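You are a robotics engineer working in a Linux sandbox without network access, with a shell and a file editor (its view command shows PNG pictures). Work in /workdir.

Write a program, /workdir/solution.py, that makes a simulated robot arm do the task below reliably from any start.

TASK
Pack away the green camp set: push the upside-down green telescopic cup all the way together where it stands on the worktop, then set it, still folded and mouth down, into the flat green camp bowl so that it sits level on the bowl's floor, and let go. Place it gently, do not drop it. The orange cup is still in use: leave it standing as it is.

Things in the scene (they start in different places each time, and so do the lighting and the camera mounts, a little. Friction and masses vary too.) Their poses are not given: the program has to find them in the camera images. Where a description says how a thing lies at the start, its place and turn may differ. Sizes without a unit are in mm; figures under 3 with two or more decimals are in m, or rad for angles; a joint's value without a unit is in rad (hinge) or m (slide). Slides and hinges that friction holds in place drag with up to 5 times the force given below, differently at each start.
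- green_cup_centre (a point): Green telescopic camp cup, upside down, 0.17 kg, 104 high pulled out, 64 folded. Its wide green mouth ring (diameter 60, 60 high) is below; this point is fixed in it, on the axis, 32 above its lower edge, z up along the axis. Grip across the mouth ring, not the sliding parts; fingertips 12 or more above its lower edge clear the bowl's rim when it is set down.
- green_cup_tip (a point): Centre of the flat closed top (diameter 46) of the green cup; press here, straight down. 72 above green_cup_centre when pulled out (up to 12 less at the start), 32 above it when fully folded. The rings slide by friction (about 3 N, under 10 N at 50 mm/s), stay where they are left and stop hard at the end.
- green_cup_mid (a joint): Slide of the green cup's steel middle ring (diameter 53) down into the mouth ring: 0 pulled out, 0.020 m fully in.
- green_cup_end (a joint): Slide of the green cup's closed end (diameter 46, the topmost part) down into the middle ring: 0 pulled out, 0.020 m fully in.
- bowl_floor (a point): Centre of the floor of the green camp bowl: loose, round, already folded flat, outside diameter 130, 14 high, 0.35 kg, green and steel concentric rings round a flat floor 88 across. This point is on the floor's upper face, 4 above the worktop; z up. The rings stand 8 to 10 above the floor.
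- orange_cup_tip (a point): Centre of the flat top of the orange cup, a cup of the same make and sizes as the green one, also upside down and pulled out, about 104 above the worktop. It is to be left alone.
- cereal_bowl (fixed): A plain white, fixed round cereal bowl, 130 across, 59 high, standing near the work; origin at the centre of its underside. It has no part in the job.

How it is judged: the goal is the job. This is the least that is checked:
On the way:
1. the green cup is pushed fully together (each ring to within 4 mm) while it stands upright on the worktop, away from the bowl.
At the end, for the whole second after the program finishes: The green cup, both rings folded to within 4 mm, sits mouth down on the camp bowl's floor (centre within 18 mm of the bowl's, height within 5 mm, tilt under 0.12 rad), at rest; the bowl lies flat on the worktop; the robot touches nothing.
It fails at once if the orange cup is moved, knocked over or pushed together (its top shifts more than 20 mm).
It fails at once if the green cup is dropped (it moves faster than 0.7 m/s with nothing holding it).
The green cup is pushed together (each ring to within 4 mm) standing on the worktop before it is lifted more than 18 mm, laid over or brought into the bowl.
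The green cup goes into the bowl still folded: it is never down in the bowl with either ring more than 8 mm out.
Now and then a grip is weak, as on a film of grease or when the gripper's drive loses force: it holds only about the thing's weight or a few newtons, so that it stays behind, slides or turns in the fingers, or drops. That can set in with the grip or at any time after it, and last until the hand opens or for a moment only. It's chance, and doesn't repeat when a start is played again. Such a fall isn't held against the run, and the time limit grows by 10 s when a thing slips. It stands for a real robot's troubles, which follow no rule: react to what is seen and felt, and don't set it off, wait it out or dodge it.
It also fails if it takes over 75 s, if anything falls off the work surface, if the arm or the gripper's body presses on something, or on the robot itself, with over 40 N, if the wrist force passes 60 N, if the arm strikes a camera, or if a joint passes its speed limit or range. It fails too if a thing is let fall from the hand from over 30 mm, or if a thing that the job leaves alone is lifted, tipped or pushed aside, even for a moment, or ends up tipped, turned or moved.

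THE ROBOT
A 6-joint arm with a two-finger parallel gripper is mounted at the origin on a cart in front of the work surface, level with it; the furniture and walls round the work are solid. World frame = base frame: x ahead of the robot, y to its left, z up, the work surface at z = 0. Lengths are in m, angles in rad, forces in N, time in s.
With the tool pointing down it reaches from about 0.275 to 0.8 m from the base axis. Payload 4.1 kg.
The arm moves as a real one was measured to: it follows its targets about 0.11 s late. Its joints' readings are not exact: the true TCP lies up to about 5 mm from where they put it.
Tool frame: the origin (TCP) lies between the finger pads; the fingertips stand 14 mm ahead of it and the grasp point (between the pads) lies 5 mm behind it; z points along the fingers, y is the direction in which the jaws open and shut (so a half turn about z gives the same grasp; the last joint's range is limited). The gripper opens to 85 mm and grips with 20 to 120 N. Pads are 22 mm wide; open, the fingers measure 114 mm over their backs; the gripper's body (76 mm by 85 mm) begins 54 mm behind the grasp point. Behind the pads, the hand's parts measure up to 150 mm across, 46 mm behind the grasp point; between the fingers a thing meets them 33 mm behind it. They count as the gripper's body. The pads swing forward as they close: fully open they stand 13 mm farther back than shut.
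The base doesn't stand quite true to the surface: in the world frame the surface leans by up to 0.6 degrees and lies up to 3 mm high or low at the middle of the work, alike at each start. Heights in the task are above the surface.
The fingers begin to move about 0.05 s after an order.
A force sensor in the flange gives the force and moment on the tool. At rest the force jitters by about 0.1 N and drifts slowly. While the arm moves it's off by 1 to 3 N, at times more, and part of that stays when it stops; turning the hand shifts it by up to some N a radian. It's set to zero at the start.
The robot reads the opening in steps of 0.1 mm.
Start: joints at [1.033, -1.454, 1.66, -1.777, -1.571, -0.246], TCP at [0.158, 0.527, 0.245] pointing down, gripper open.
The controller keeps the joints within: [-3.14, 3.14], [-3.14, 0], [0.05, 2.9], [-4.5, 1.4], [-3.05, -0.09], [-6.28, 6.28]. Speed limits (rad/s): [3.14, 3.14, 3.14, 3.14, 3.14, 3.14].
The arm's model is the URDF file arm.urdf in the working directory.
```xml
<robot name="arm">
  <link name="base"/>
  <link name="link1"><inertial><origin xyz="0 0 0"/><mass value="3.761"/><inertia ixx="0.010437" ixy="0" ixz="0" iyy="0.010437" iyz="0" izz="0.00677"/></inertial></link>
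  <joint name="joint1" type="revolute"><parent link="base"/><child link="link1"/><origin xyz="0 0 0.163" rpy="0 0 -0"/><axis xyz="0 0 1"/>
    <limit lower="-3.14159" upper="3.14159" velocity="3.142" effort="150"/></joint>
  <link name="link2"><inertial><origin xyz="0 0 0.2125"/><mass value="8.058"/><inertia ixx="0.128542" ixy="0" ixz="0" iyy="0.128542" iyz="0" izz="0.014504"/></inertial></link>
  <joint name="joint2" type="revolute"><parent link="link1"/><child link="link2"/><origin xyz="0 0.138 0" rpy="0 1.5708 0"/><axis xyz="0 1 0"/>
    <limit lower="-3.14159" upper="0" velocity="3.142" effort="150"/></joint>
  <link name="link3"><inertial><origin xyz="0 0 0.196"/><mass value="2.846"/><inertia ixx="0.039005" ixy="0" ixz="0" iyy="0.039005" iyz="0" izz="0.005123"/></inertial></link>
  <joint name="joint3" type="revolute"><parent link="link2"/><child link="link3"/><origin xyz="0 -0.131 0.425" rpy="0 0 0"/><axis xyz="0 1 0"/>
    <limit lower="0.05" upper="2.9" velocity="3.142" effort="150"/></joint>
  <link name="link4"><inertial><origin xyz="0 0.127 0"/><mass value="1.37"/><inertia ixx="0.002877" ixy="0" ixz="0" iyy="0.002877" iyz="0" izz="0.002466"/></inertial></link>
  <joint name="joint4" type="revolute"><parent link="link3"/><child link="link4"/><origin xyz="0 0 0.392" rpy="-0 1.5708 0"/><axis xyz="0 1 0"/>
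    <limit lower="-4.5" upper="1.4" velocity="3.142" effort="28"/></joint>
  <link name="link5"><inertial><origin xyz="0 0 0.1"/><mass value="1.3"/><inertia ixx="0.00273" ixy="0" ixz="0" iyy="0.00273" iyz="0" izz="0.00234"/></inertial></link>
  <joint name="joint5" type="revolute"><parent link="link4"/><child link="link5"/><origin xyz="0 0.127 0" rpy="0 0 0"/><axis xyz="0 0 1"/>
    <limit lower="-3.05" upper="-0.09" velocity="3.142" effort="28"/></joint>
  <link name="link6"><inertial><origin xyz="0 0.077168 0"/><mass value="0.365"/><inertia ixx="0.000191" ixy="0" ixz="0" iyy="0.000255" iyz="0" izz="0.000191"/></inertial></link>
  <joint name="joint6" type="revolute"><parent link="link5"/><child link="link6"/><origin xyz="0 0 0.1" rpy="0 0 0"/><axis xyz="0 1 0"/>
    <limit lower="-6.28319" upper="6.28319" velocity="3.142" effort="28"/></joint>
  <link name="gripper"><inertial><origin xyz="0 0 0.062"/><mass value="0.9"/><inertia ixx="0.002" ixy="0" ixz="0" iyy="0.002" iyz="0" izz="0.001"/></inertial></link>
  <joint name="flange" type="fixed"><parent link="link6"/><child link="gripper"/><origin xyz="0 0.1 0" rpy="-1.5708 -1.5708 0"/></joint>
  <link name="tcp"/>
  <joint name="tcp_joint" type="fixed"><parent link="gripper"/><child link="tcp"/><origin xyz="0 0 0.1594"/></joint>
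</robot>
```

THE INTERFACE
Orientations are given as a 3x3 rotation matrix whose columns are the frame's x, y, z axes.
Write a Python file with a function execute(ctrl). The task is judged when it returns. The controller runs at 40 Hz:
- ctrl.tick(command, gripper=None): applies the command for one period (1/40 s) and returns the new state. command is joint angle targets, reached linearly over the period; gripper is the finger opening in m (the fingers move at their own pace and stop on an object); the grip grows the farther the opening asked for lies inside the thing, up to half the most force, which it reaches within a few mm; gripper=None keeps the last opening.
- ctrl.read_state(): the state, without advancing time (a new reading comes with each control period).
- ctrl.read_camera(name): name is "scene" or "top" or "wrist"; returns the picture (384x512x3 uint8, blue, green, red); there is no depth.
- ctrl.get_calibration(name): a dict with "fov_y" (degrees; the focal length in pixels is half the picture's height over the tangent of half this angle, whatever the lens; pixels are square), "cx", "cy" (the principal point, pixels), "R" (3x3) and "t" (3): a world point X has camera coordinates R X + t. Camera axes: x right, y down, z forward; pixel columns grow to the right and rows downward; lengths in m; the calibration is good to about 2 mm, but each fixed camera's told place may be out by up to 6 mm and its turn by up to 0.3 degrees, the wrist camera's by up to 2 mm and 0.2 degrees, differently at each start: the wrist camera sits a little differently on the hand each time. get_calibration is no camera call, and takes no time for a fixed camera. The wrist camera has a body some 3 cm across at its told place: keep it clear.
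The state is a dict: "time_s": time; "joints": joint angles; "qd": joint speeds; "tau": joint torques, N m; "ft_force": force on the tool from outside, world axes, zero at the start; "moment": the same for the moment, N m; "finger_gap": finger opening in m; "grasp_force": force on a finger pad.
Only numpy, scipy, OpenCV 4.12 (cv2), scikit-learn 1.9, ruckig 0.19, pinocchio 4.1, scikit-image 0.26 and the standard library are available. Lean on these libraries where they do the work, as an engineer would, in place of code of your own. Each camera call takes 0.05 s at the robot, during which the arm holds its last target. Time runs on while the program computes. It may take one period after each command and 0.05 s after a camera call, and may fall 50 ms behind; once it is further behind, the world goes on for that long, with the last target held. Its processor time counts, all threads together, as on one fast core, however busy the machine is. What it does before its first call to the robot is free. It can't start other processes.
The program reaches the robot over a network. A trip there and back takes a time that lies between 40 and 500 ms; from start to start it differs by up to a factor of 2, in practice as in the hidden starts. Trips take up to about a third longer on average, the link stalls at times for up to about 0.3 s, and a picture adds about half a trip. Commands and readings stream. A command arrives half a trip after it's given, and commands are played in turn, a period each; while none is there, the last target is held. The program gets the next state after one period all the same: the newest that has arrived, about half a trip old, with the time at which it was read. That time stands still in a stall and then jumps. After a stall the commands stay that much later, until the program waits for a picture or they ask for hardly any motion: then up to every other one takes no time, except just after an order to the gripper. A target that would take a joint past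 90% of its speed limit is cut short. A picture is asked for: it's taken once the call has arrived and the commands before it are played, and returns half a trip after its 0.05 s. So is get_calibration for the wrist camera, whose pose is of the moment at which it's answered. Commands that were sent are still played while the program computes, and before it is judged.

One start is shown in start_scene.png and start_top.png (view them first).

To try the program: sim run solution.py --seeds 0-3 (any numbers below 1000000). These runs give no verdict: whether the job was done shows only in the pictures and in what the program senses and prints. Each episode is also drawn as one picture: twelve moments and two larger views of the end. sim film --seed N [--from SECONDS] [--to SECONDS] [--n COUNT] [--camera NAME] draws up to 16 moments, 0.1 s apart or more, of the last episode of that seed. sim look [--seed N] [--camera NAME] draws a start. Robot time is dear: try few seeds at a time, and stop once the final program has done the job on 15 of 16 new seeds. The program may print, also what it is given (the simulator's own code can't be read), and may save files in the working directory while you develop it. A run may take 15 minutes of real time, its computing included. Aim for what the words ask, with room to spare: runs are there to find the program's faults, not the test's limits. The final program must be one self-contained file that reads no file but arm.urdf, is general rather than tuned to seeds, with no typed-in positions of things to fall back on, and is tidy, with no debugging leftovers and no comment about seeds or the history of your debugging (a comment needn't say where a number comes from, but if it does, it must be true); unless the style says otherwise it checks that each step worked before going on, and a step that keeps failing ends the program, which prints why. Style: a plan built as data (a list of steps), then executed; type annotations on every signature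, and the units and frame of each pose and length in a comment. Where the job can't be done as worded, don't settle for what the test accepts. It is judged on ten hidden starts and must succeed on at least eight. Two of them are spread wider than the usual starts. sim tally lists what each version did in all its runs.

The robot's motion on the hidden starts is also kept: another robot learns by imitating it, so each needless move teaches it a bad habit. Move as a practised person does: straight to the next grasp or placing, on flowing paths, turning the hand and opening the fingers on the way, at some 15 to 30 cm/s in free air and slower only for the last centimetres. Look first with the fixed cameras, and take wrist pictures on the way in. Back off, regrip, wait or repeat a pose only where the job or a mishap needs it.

View /workdir/start_scene.png

View /workdir/start_top.png

```bash
cd /workdir; ls -la; sim --help; sim run --help; sim look --help; sim film --help; nproc
```

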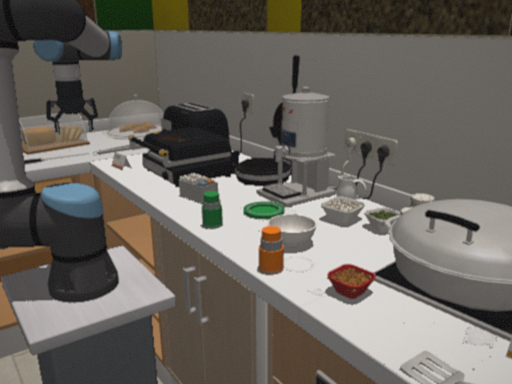

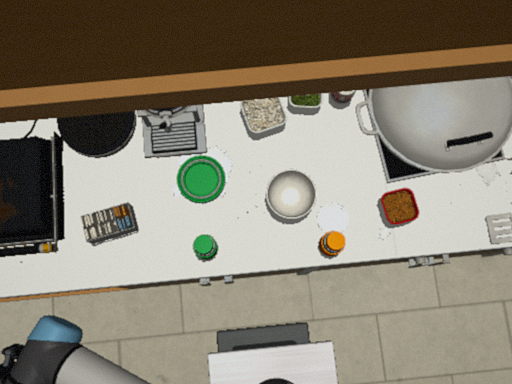

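```text
total 656
drwxr-xr-x  3 agent agent   4096 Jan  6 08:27 .
drwxr-xr-x 23 root  root    4096 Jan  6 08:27 ..
-rw-r--r--  1 agent agent   2853 Jan  1  1970 arm.urdf
drwxr-xr-x  2 agent agent   4096 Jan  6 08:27 pics
-rw-r--r--  1 agent agent 303285 Jan  1  1970 start_scene.png
-rw-r--r--  1 agent agent 347836 Jan  1  1970 start_top.png
usage: sim [-h] {run,look,film,tally} ...

positional arguments:
  {run,look,film,tally}

options:
  -h, --help            show this help message and exit
usage: sim run [-h] [--seeds SEEDS] [--film] program

positional arguments:
  program

options:
  -h, --help     show this help message and exit
  --seeds SEEDS
  --film
usage: sim look [-h] [--seed SEED] [--camera CAMERA]

options:
  -h, --help       show this help message and exit
  --seed SEED
  --camera CAMERA
usage: sim film [-h] [--seed SEED] [--from START] [--to STOP] [--n N]
                [--camera CAMERA]

options:
  -h, --help       show this help message and exit
  --seed SEED
  --from START
  --to STOP
  --n N
  --camera CAMERA
4
```

```bash
cd /workdir; for s in 0 1 2 3 4 5 6 7; do sim look --seed $s; done; sim look --seed 0 --camera wrist; ls pics; python -c "import sys;print(sys.version)"
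```

```text
picture: /workdir/pics/look_1.png
picture: /workdir/pics/look_2.png
picture: /workdir/pics/look_3.png
picture: /workdir/pics/look_4.png
picture: /workdir/pics/look_5.png
picture: /workdir/pics/look_6.png
picture: /workdir/pics/look_7.png
picture: /workdir/pics/look_8.png
picture: /workdir/pics/look_9.png
look_1.png
look_2.png
look_3.png
look_4.png
look_5.png
look_6.png
look_7.png
look_8.png
look_9.png
3.13.15 (main, Aug  5 2026, 12:25:43) [GCC 15.3.0]
```

```bash
cd /workdir; for s in 0 1 2 3 4 5 6 7 8 9 10 11; do sim look --seed $s --camera top; done; python -c "
import cv2,numpy as np
a=[cv2.imread(f'pics/look_{i}.png') for i in range(1,22)]
print([x.shape for x in a])
cv2.imwrite('m1.png',np.vstack([np.hstack(a[i:i+3]) for i in (0,3,6)]))
cv2.imwrite('m2.png',np.vstack([np.hstack(a[i:i+3]) for i in (9,12,15,18)]))
"
```

```text
picture: /workdir/pics/look_10.png
picture: /workdir/pics/look_11.png
picture: /workdir/pics/look_12.png
picture: /workdir/pics/look_13.png
picture: /workdir/pics/look_14.png
picture: /workdir/pics/look_15.png
picture: /workdir/pics/look_16.png
picture: /workdir/pics/look_17.png
picture: /workdir/pics/look_18.png
picture: /workdir/pics/look_19.png
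picture: /workdir/pics/look_20.png
picture: /workdir/pics/look_21.png
[(384, 512, 3), (384, 512, 3), (384, 512, 3), (384, 512, 3), (384, 512, 3), (384, 512, 3), (384, 512, 3), (384, 512, 3), (384, 512, 3), (384, 512, 3), (384, 512, 3), (384, 512, 3), (384, 512, 3), (384, 512, 3), (384, 512, 3), (384, 512, 3), (384, 512, 3), (384, 512, 3), (384, 512, 3), (384, 512, 3), (384, 512, 3)]
```

View /workdir/m1.png

View /workdir/m2.png

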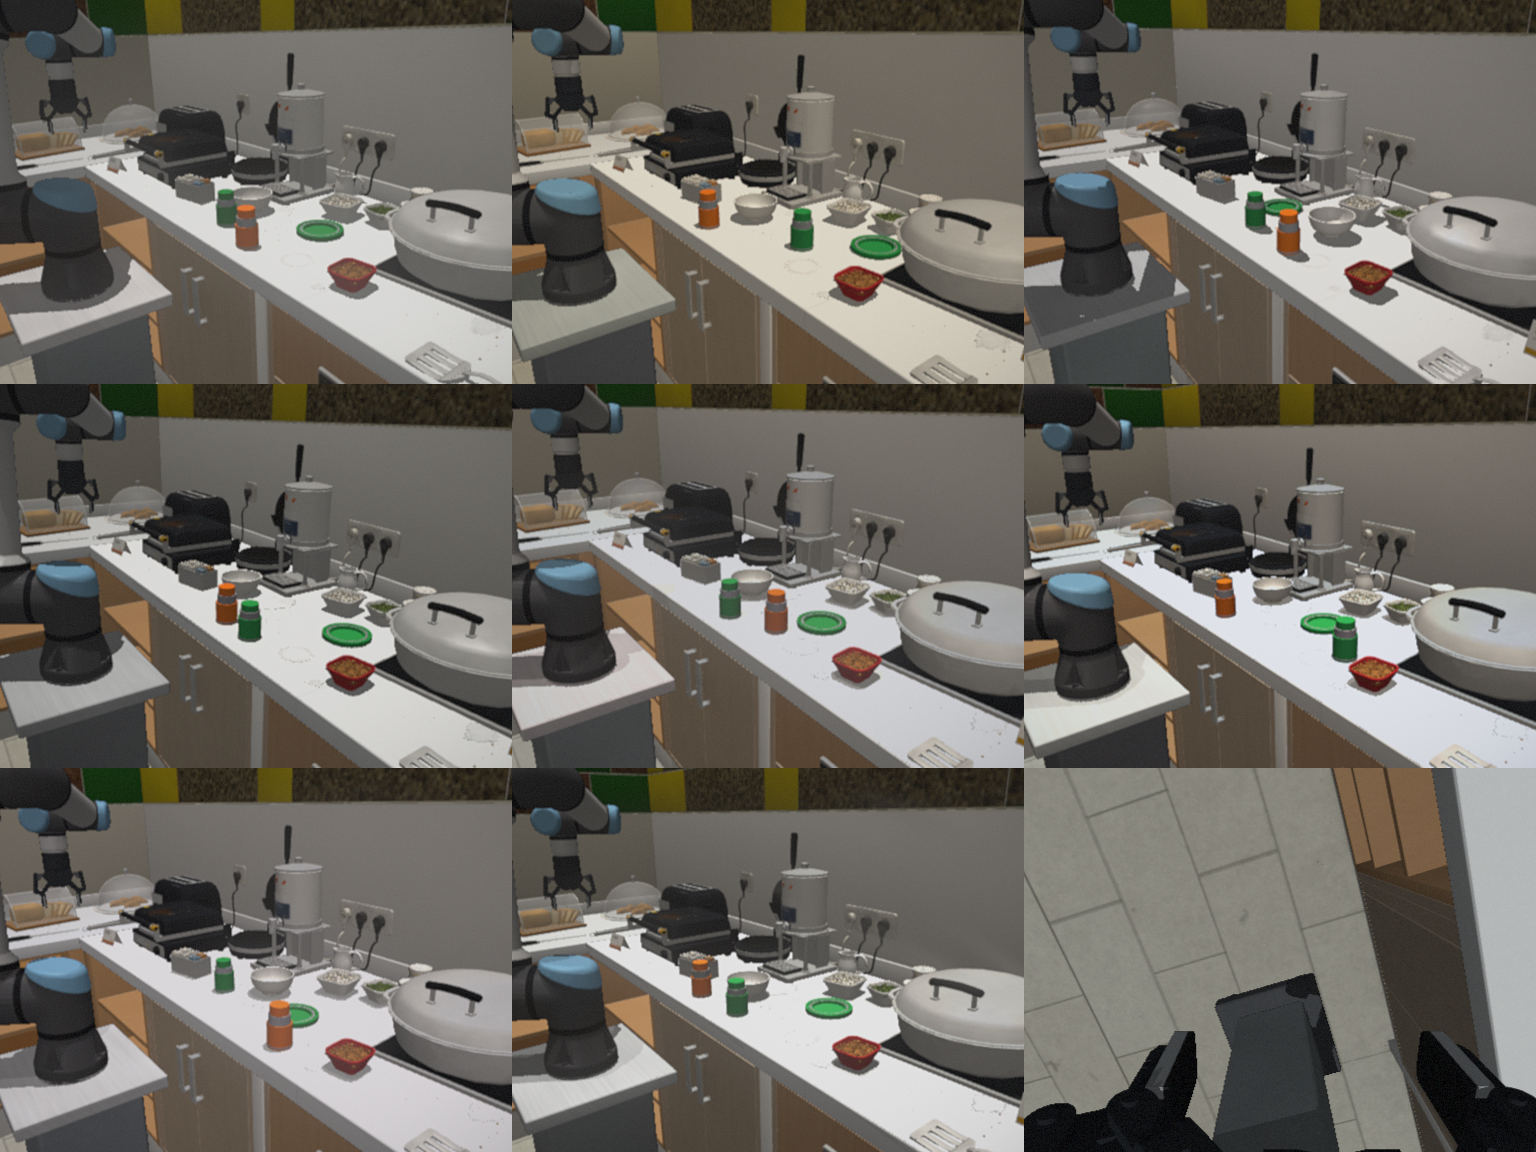

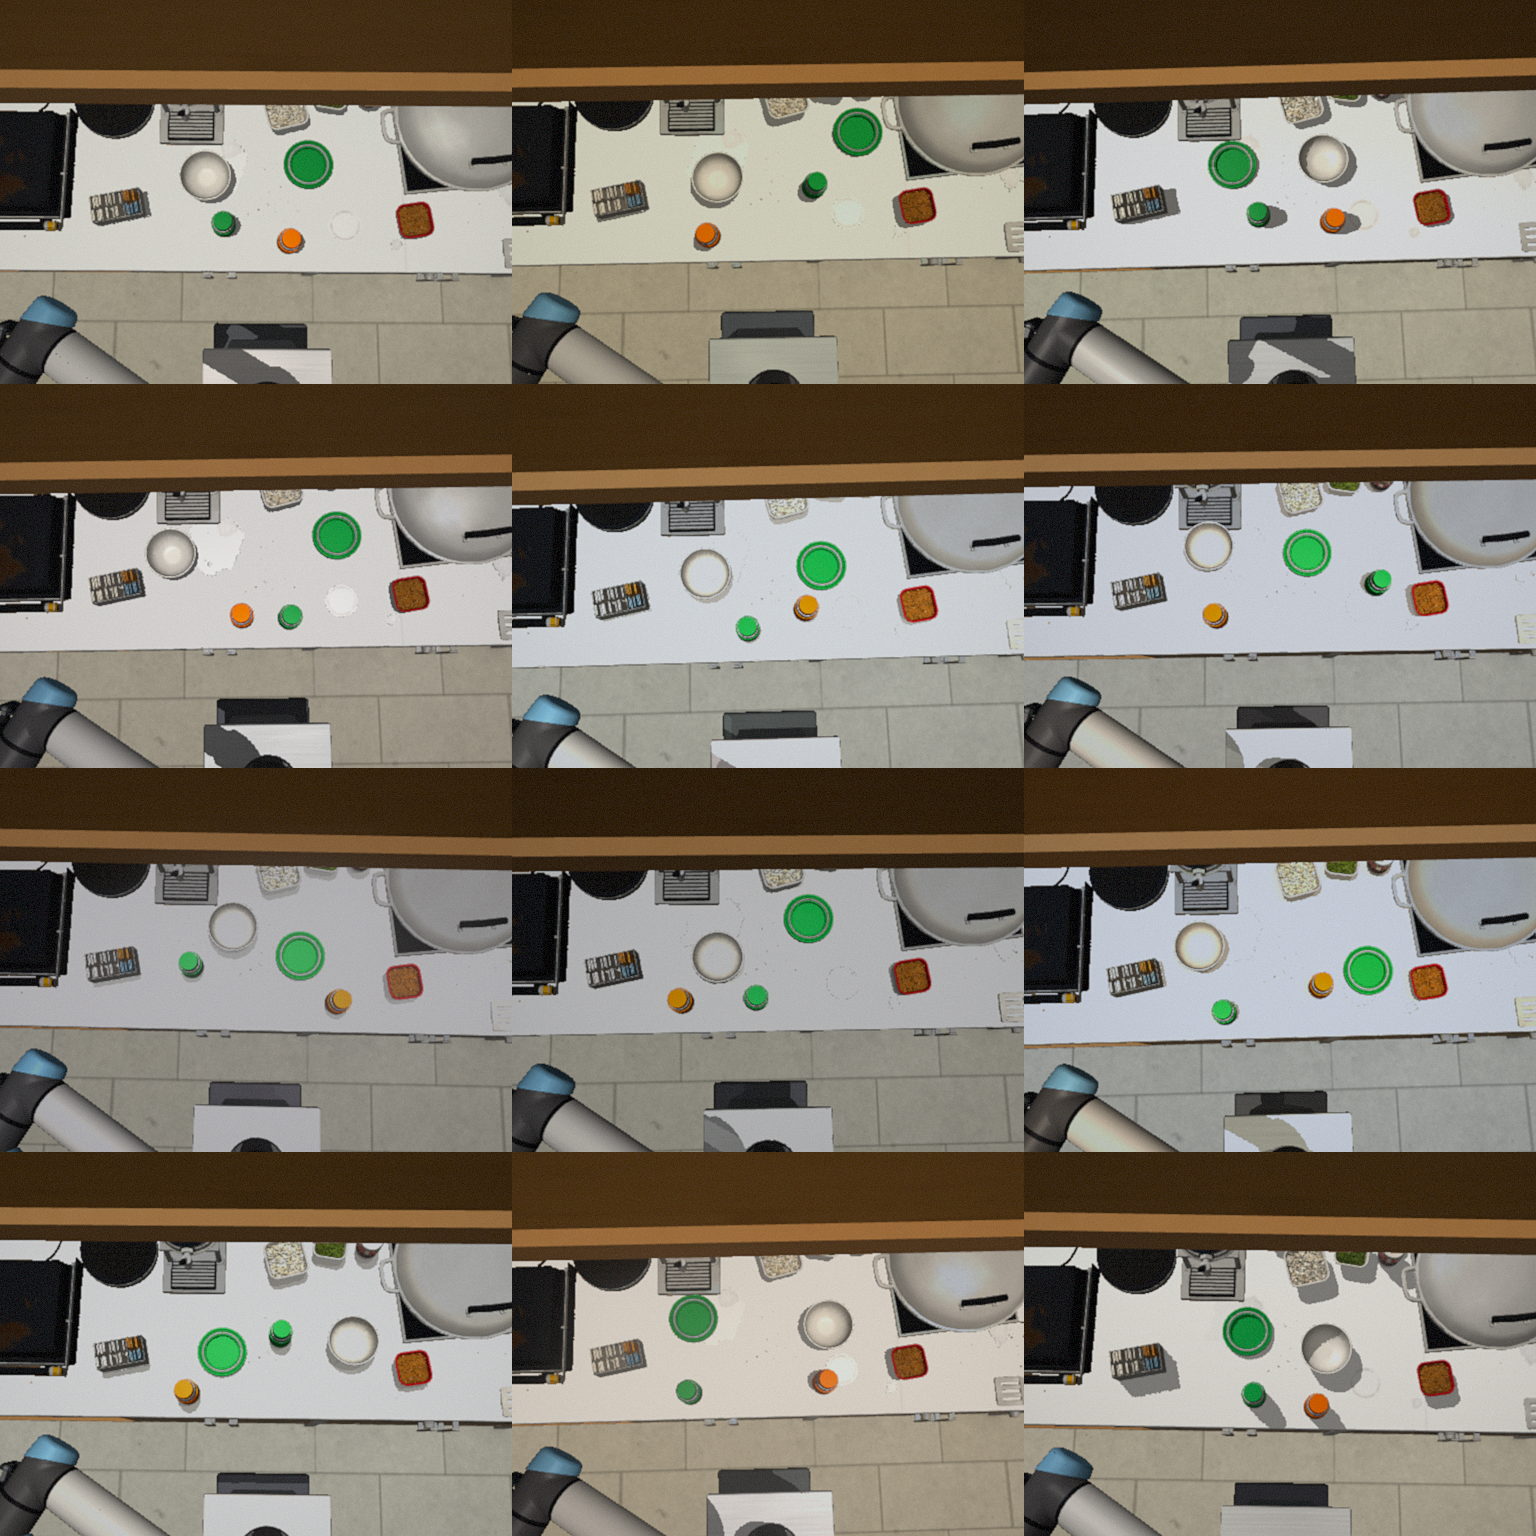

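```bash
cd /workdir; mkdir -p dev; cat > dev/probe.py <<'E'
import numpy as np, pickle, cv2
def execute(ctrl):
    s=ctrl.read_state(); print(s)
    d={}
    for n in ("top","scene","wrist"):
        im=ctrl.read_camera(n); print(ctrl.read_state()['time_s'])
        c=ctrl.get_calibration(n); print(n,c,ctrl.read_state()['time_s'])
        d[n]=(im,c)
    d['s']=s
    q=np.array(s['joints'])
    for i in range(30):
        s=ctrl.tick(q,0.0); print(round(s['time_s'],3),s['finger_gap'],s['grasp_force'],np.round(s['ft_force'],2))
    for i in range(20): s=ctrl.tick(q,0.0)
    print(s)
    d['closed']=ctrl.read_camera('wrist')
    pickle.dump(d,open('/workdir/dev/probe.pkl','wb'))
E
sim run dev/probe.py --seeds 0; ls dev
```

```text
seed 0: ran (4.21 s)
  peaks (forces smoothed over 0.04 s; joint_speed as a share of its limit): {'wrist_N': 0.07, 'joint_speed': 0.0}
  printed:
    {'time_s': 0.0, 'joints': array([ 1.0329  , -1.4535  ,  1.659996, -1.777296, -1.5708  , -0.246108]), 'qd': array([ 0.00123345, -0.00036645, -0.00180075, -0.0013955 , -0.00183332,
           -0.00073084]), 'tau': array([ 2.64033680e-01, -2.81568764e+01, -2.26023688e+01, -2.51875572e+00,
            4.11846845e-03,  9.37229364e-03]), 'ft_force': array([0., 0., 0.]), 'moment': array([-2.77938275e-05, -3.91068032e-04,  2.36561120e-04]), 'grasp_force': 0.0, 'finger_gap': 0.085426}
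    0.2583
    top {'fov_y': 39.25148458747133, 'cx': 249.02628378210395, 'cy': 192.9080236678865, 'R': array([[ 2.58476368e-03, -9.99996559e-01, -4.47560539e-04],
           [-9.82315803e-01, -2.45527239e-03, -1.87215479e-01],
           [ 1.87213736e-01,  9.23553561e-04, -9.82318769e-01]]), 't': array([0.045336  , 0.53623851, 1.29991905])} 0.2583
    0.6167
    scene {'fov_y': 42.49484269692756, 'cx': 257.68332200467745, 'cy': 200.05303631821204, 'R': array([[ 0.81171901, -0.58346216, -0.02615637],
           [-0.20291831, -0.23974127, -0.94939364],
           [ 0.5476645 ,  0.77594847, -0.3129977 ]]), 't': array([-0.39840797,  0.18904553,  1.09696132])} 0.6167
    0.9833
    wrist {'fov_y': 53.971138054232064, 'cx': 248.85096527098327, 'cy': 193.5881471873749, 'R': array([[ 9.57680617e-01, -2.87832929e-01,  2.00930982e-04],
           [-2.75275326e-01, -9.15694439e-01,  2.92792059e-01],
           [-8.40912047e-02, -2.80456591e-01, -9.56176119e-01]]), 't': array([0.01244431, 0.48821294, 0.53970455])} 1.1917
    1.217 0.085426 0.0 [-0.03  0.04 -0.02]
    1.242 0.085426 0.0 [-0.07  0.08  0.  ]
    1.267 0.085426 0.0 [ 0.18  0.14 -0.27]
    1.292 0.085426 0.0 [ 0.08 -0.15 -0.06]
    1.317 0.085426 0.0 [ 0.02 -0.05 -0.13]
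    1.342 0.085426 0.0 [ 0.22 -0.05 -0.18]
    1.367 0.085426 0.0 [-0.19  0.35  0.14]
    1.392 0.085426 0.0 [-0.31 -0.11  0.02]
    1.417 0.085426 0.0 [0.02 0.1  0.08]
    1.442 0.085426 0.0 [-0.16 -0.02 -0.19]
    1.467 0.08397400000000001 0.0 [0.02 0.15 0.01]
    1.492 0.08094900000000001 0.0 [-0.   -0.11 -0.11]
    1.517 0.077682 0.0 [-0.08 -0.02 -0.01]
    1.542 0.074294 0.0 [ 0.2  -0.07 -0.06]
    1.567 0.070906 0.0 [ 0.04 -0.1  -0.02]
    1.592 0.067397 0.0 [ 0.08 -0.1   0.11]
    1.617 0.063888 0.0 [-0.04 -0.2   0.01]
    1.642 0.060258 0.0 [ 0.17 -0.2   0.07]
    1.667 0.056628 0.0 [0.17 0.03 0.01]
    1.692 0.052877 0.0 [ 0.07  0.02 -0.16]
    1.717 0.049126 0.0 [0.23 0.15 0.1 ]
    1.742 0.045254 0.0 [-0.04  0.03  0.26]
    1.767 0.041382 0.0 [ 0.09 -0.17 -0.04]
    1.792 0.03751 0.0 [ 0.05  0.18 -0.06]
    1.817 0.033517 0.0 [ 0.12 -0.09 -0.06]
    1.842 0.029524 0.0 [-0.09  0.    0.04]
    1.867 0.025531 0.0 [0.12 0.02 0.1 ]
    1.892 0.021538 0.0 [0.18 0.07 0.12]
    1.917 0.017545 0.0 [ 0.1  -0.12  0.1 ]
    1.942 0.013552 0.0 [ 0.13  0.1  -0.1 ]
    {'time_s': 2.4417, 'joints': array([ 1.0329  , -1.4535  ,  1.659996, -1.777296, -1.5708  , -0.246108]), 'qd': array([ 0.001537  ,  0.00116275,  0.00016779,  0.00159655, -0.00096752,
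           -0.00155066]), 'tau': array([ 2.23771925e-01, -2.82293567e+01, -2.26211744e+01, -2.47948187e+00,
            1.35667517e-02, -7.77572746e-03]), 'ft_force': array([-0.03517347,  0.08265126,  0.00807312]), 'moment': array([ 0.00349641, -0.00708699, -0.00053388]), 'grasp_force': 0.0, 'finger_gap': 0.0}
seed 0 drawn, picture: /workdir/pics/film_1_0.png
1 run
probe.pkl
probe.py
```

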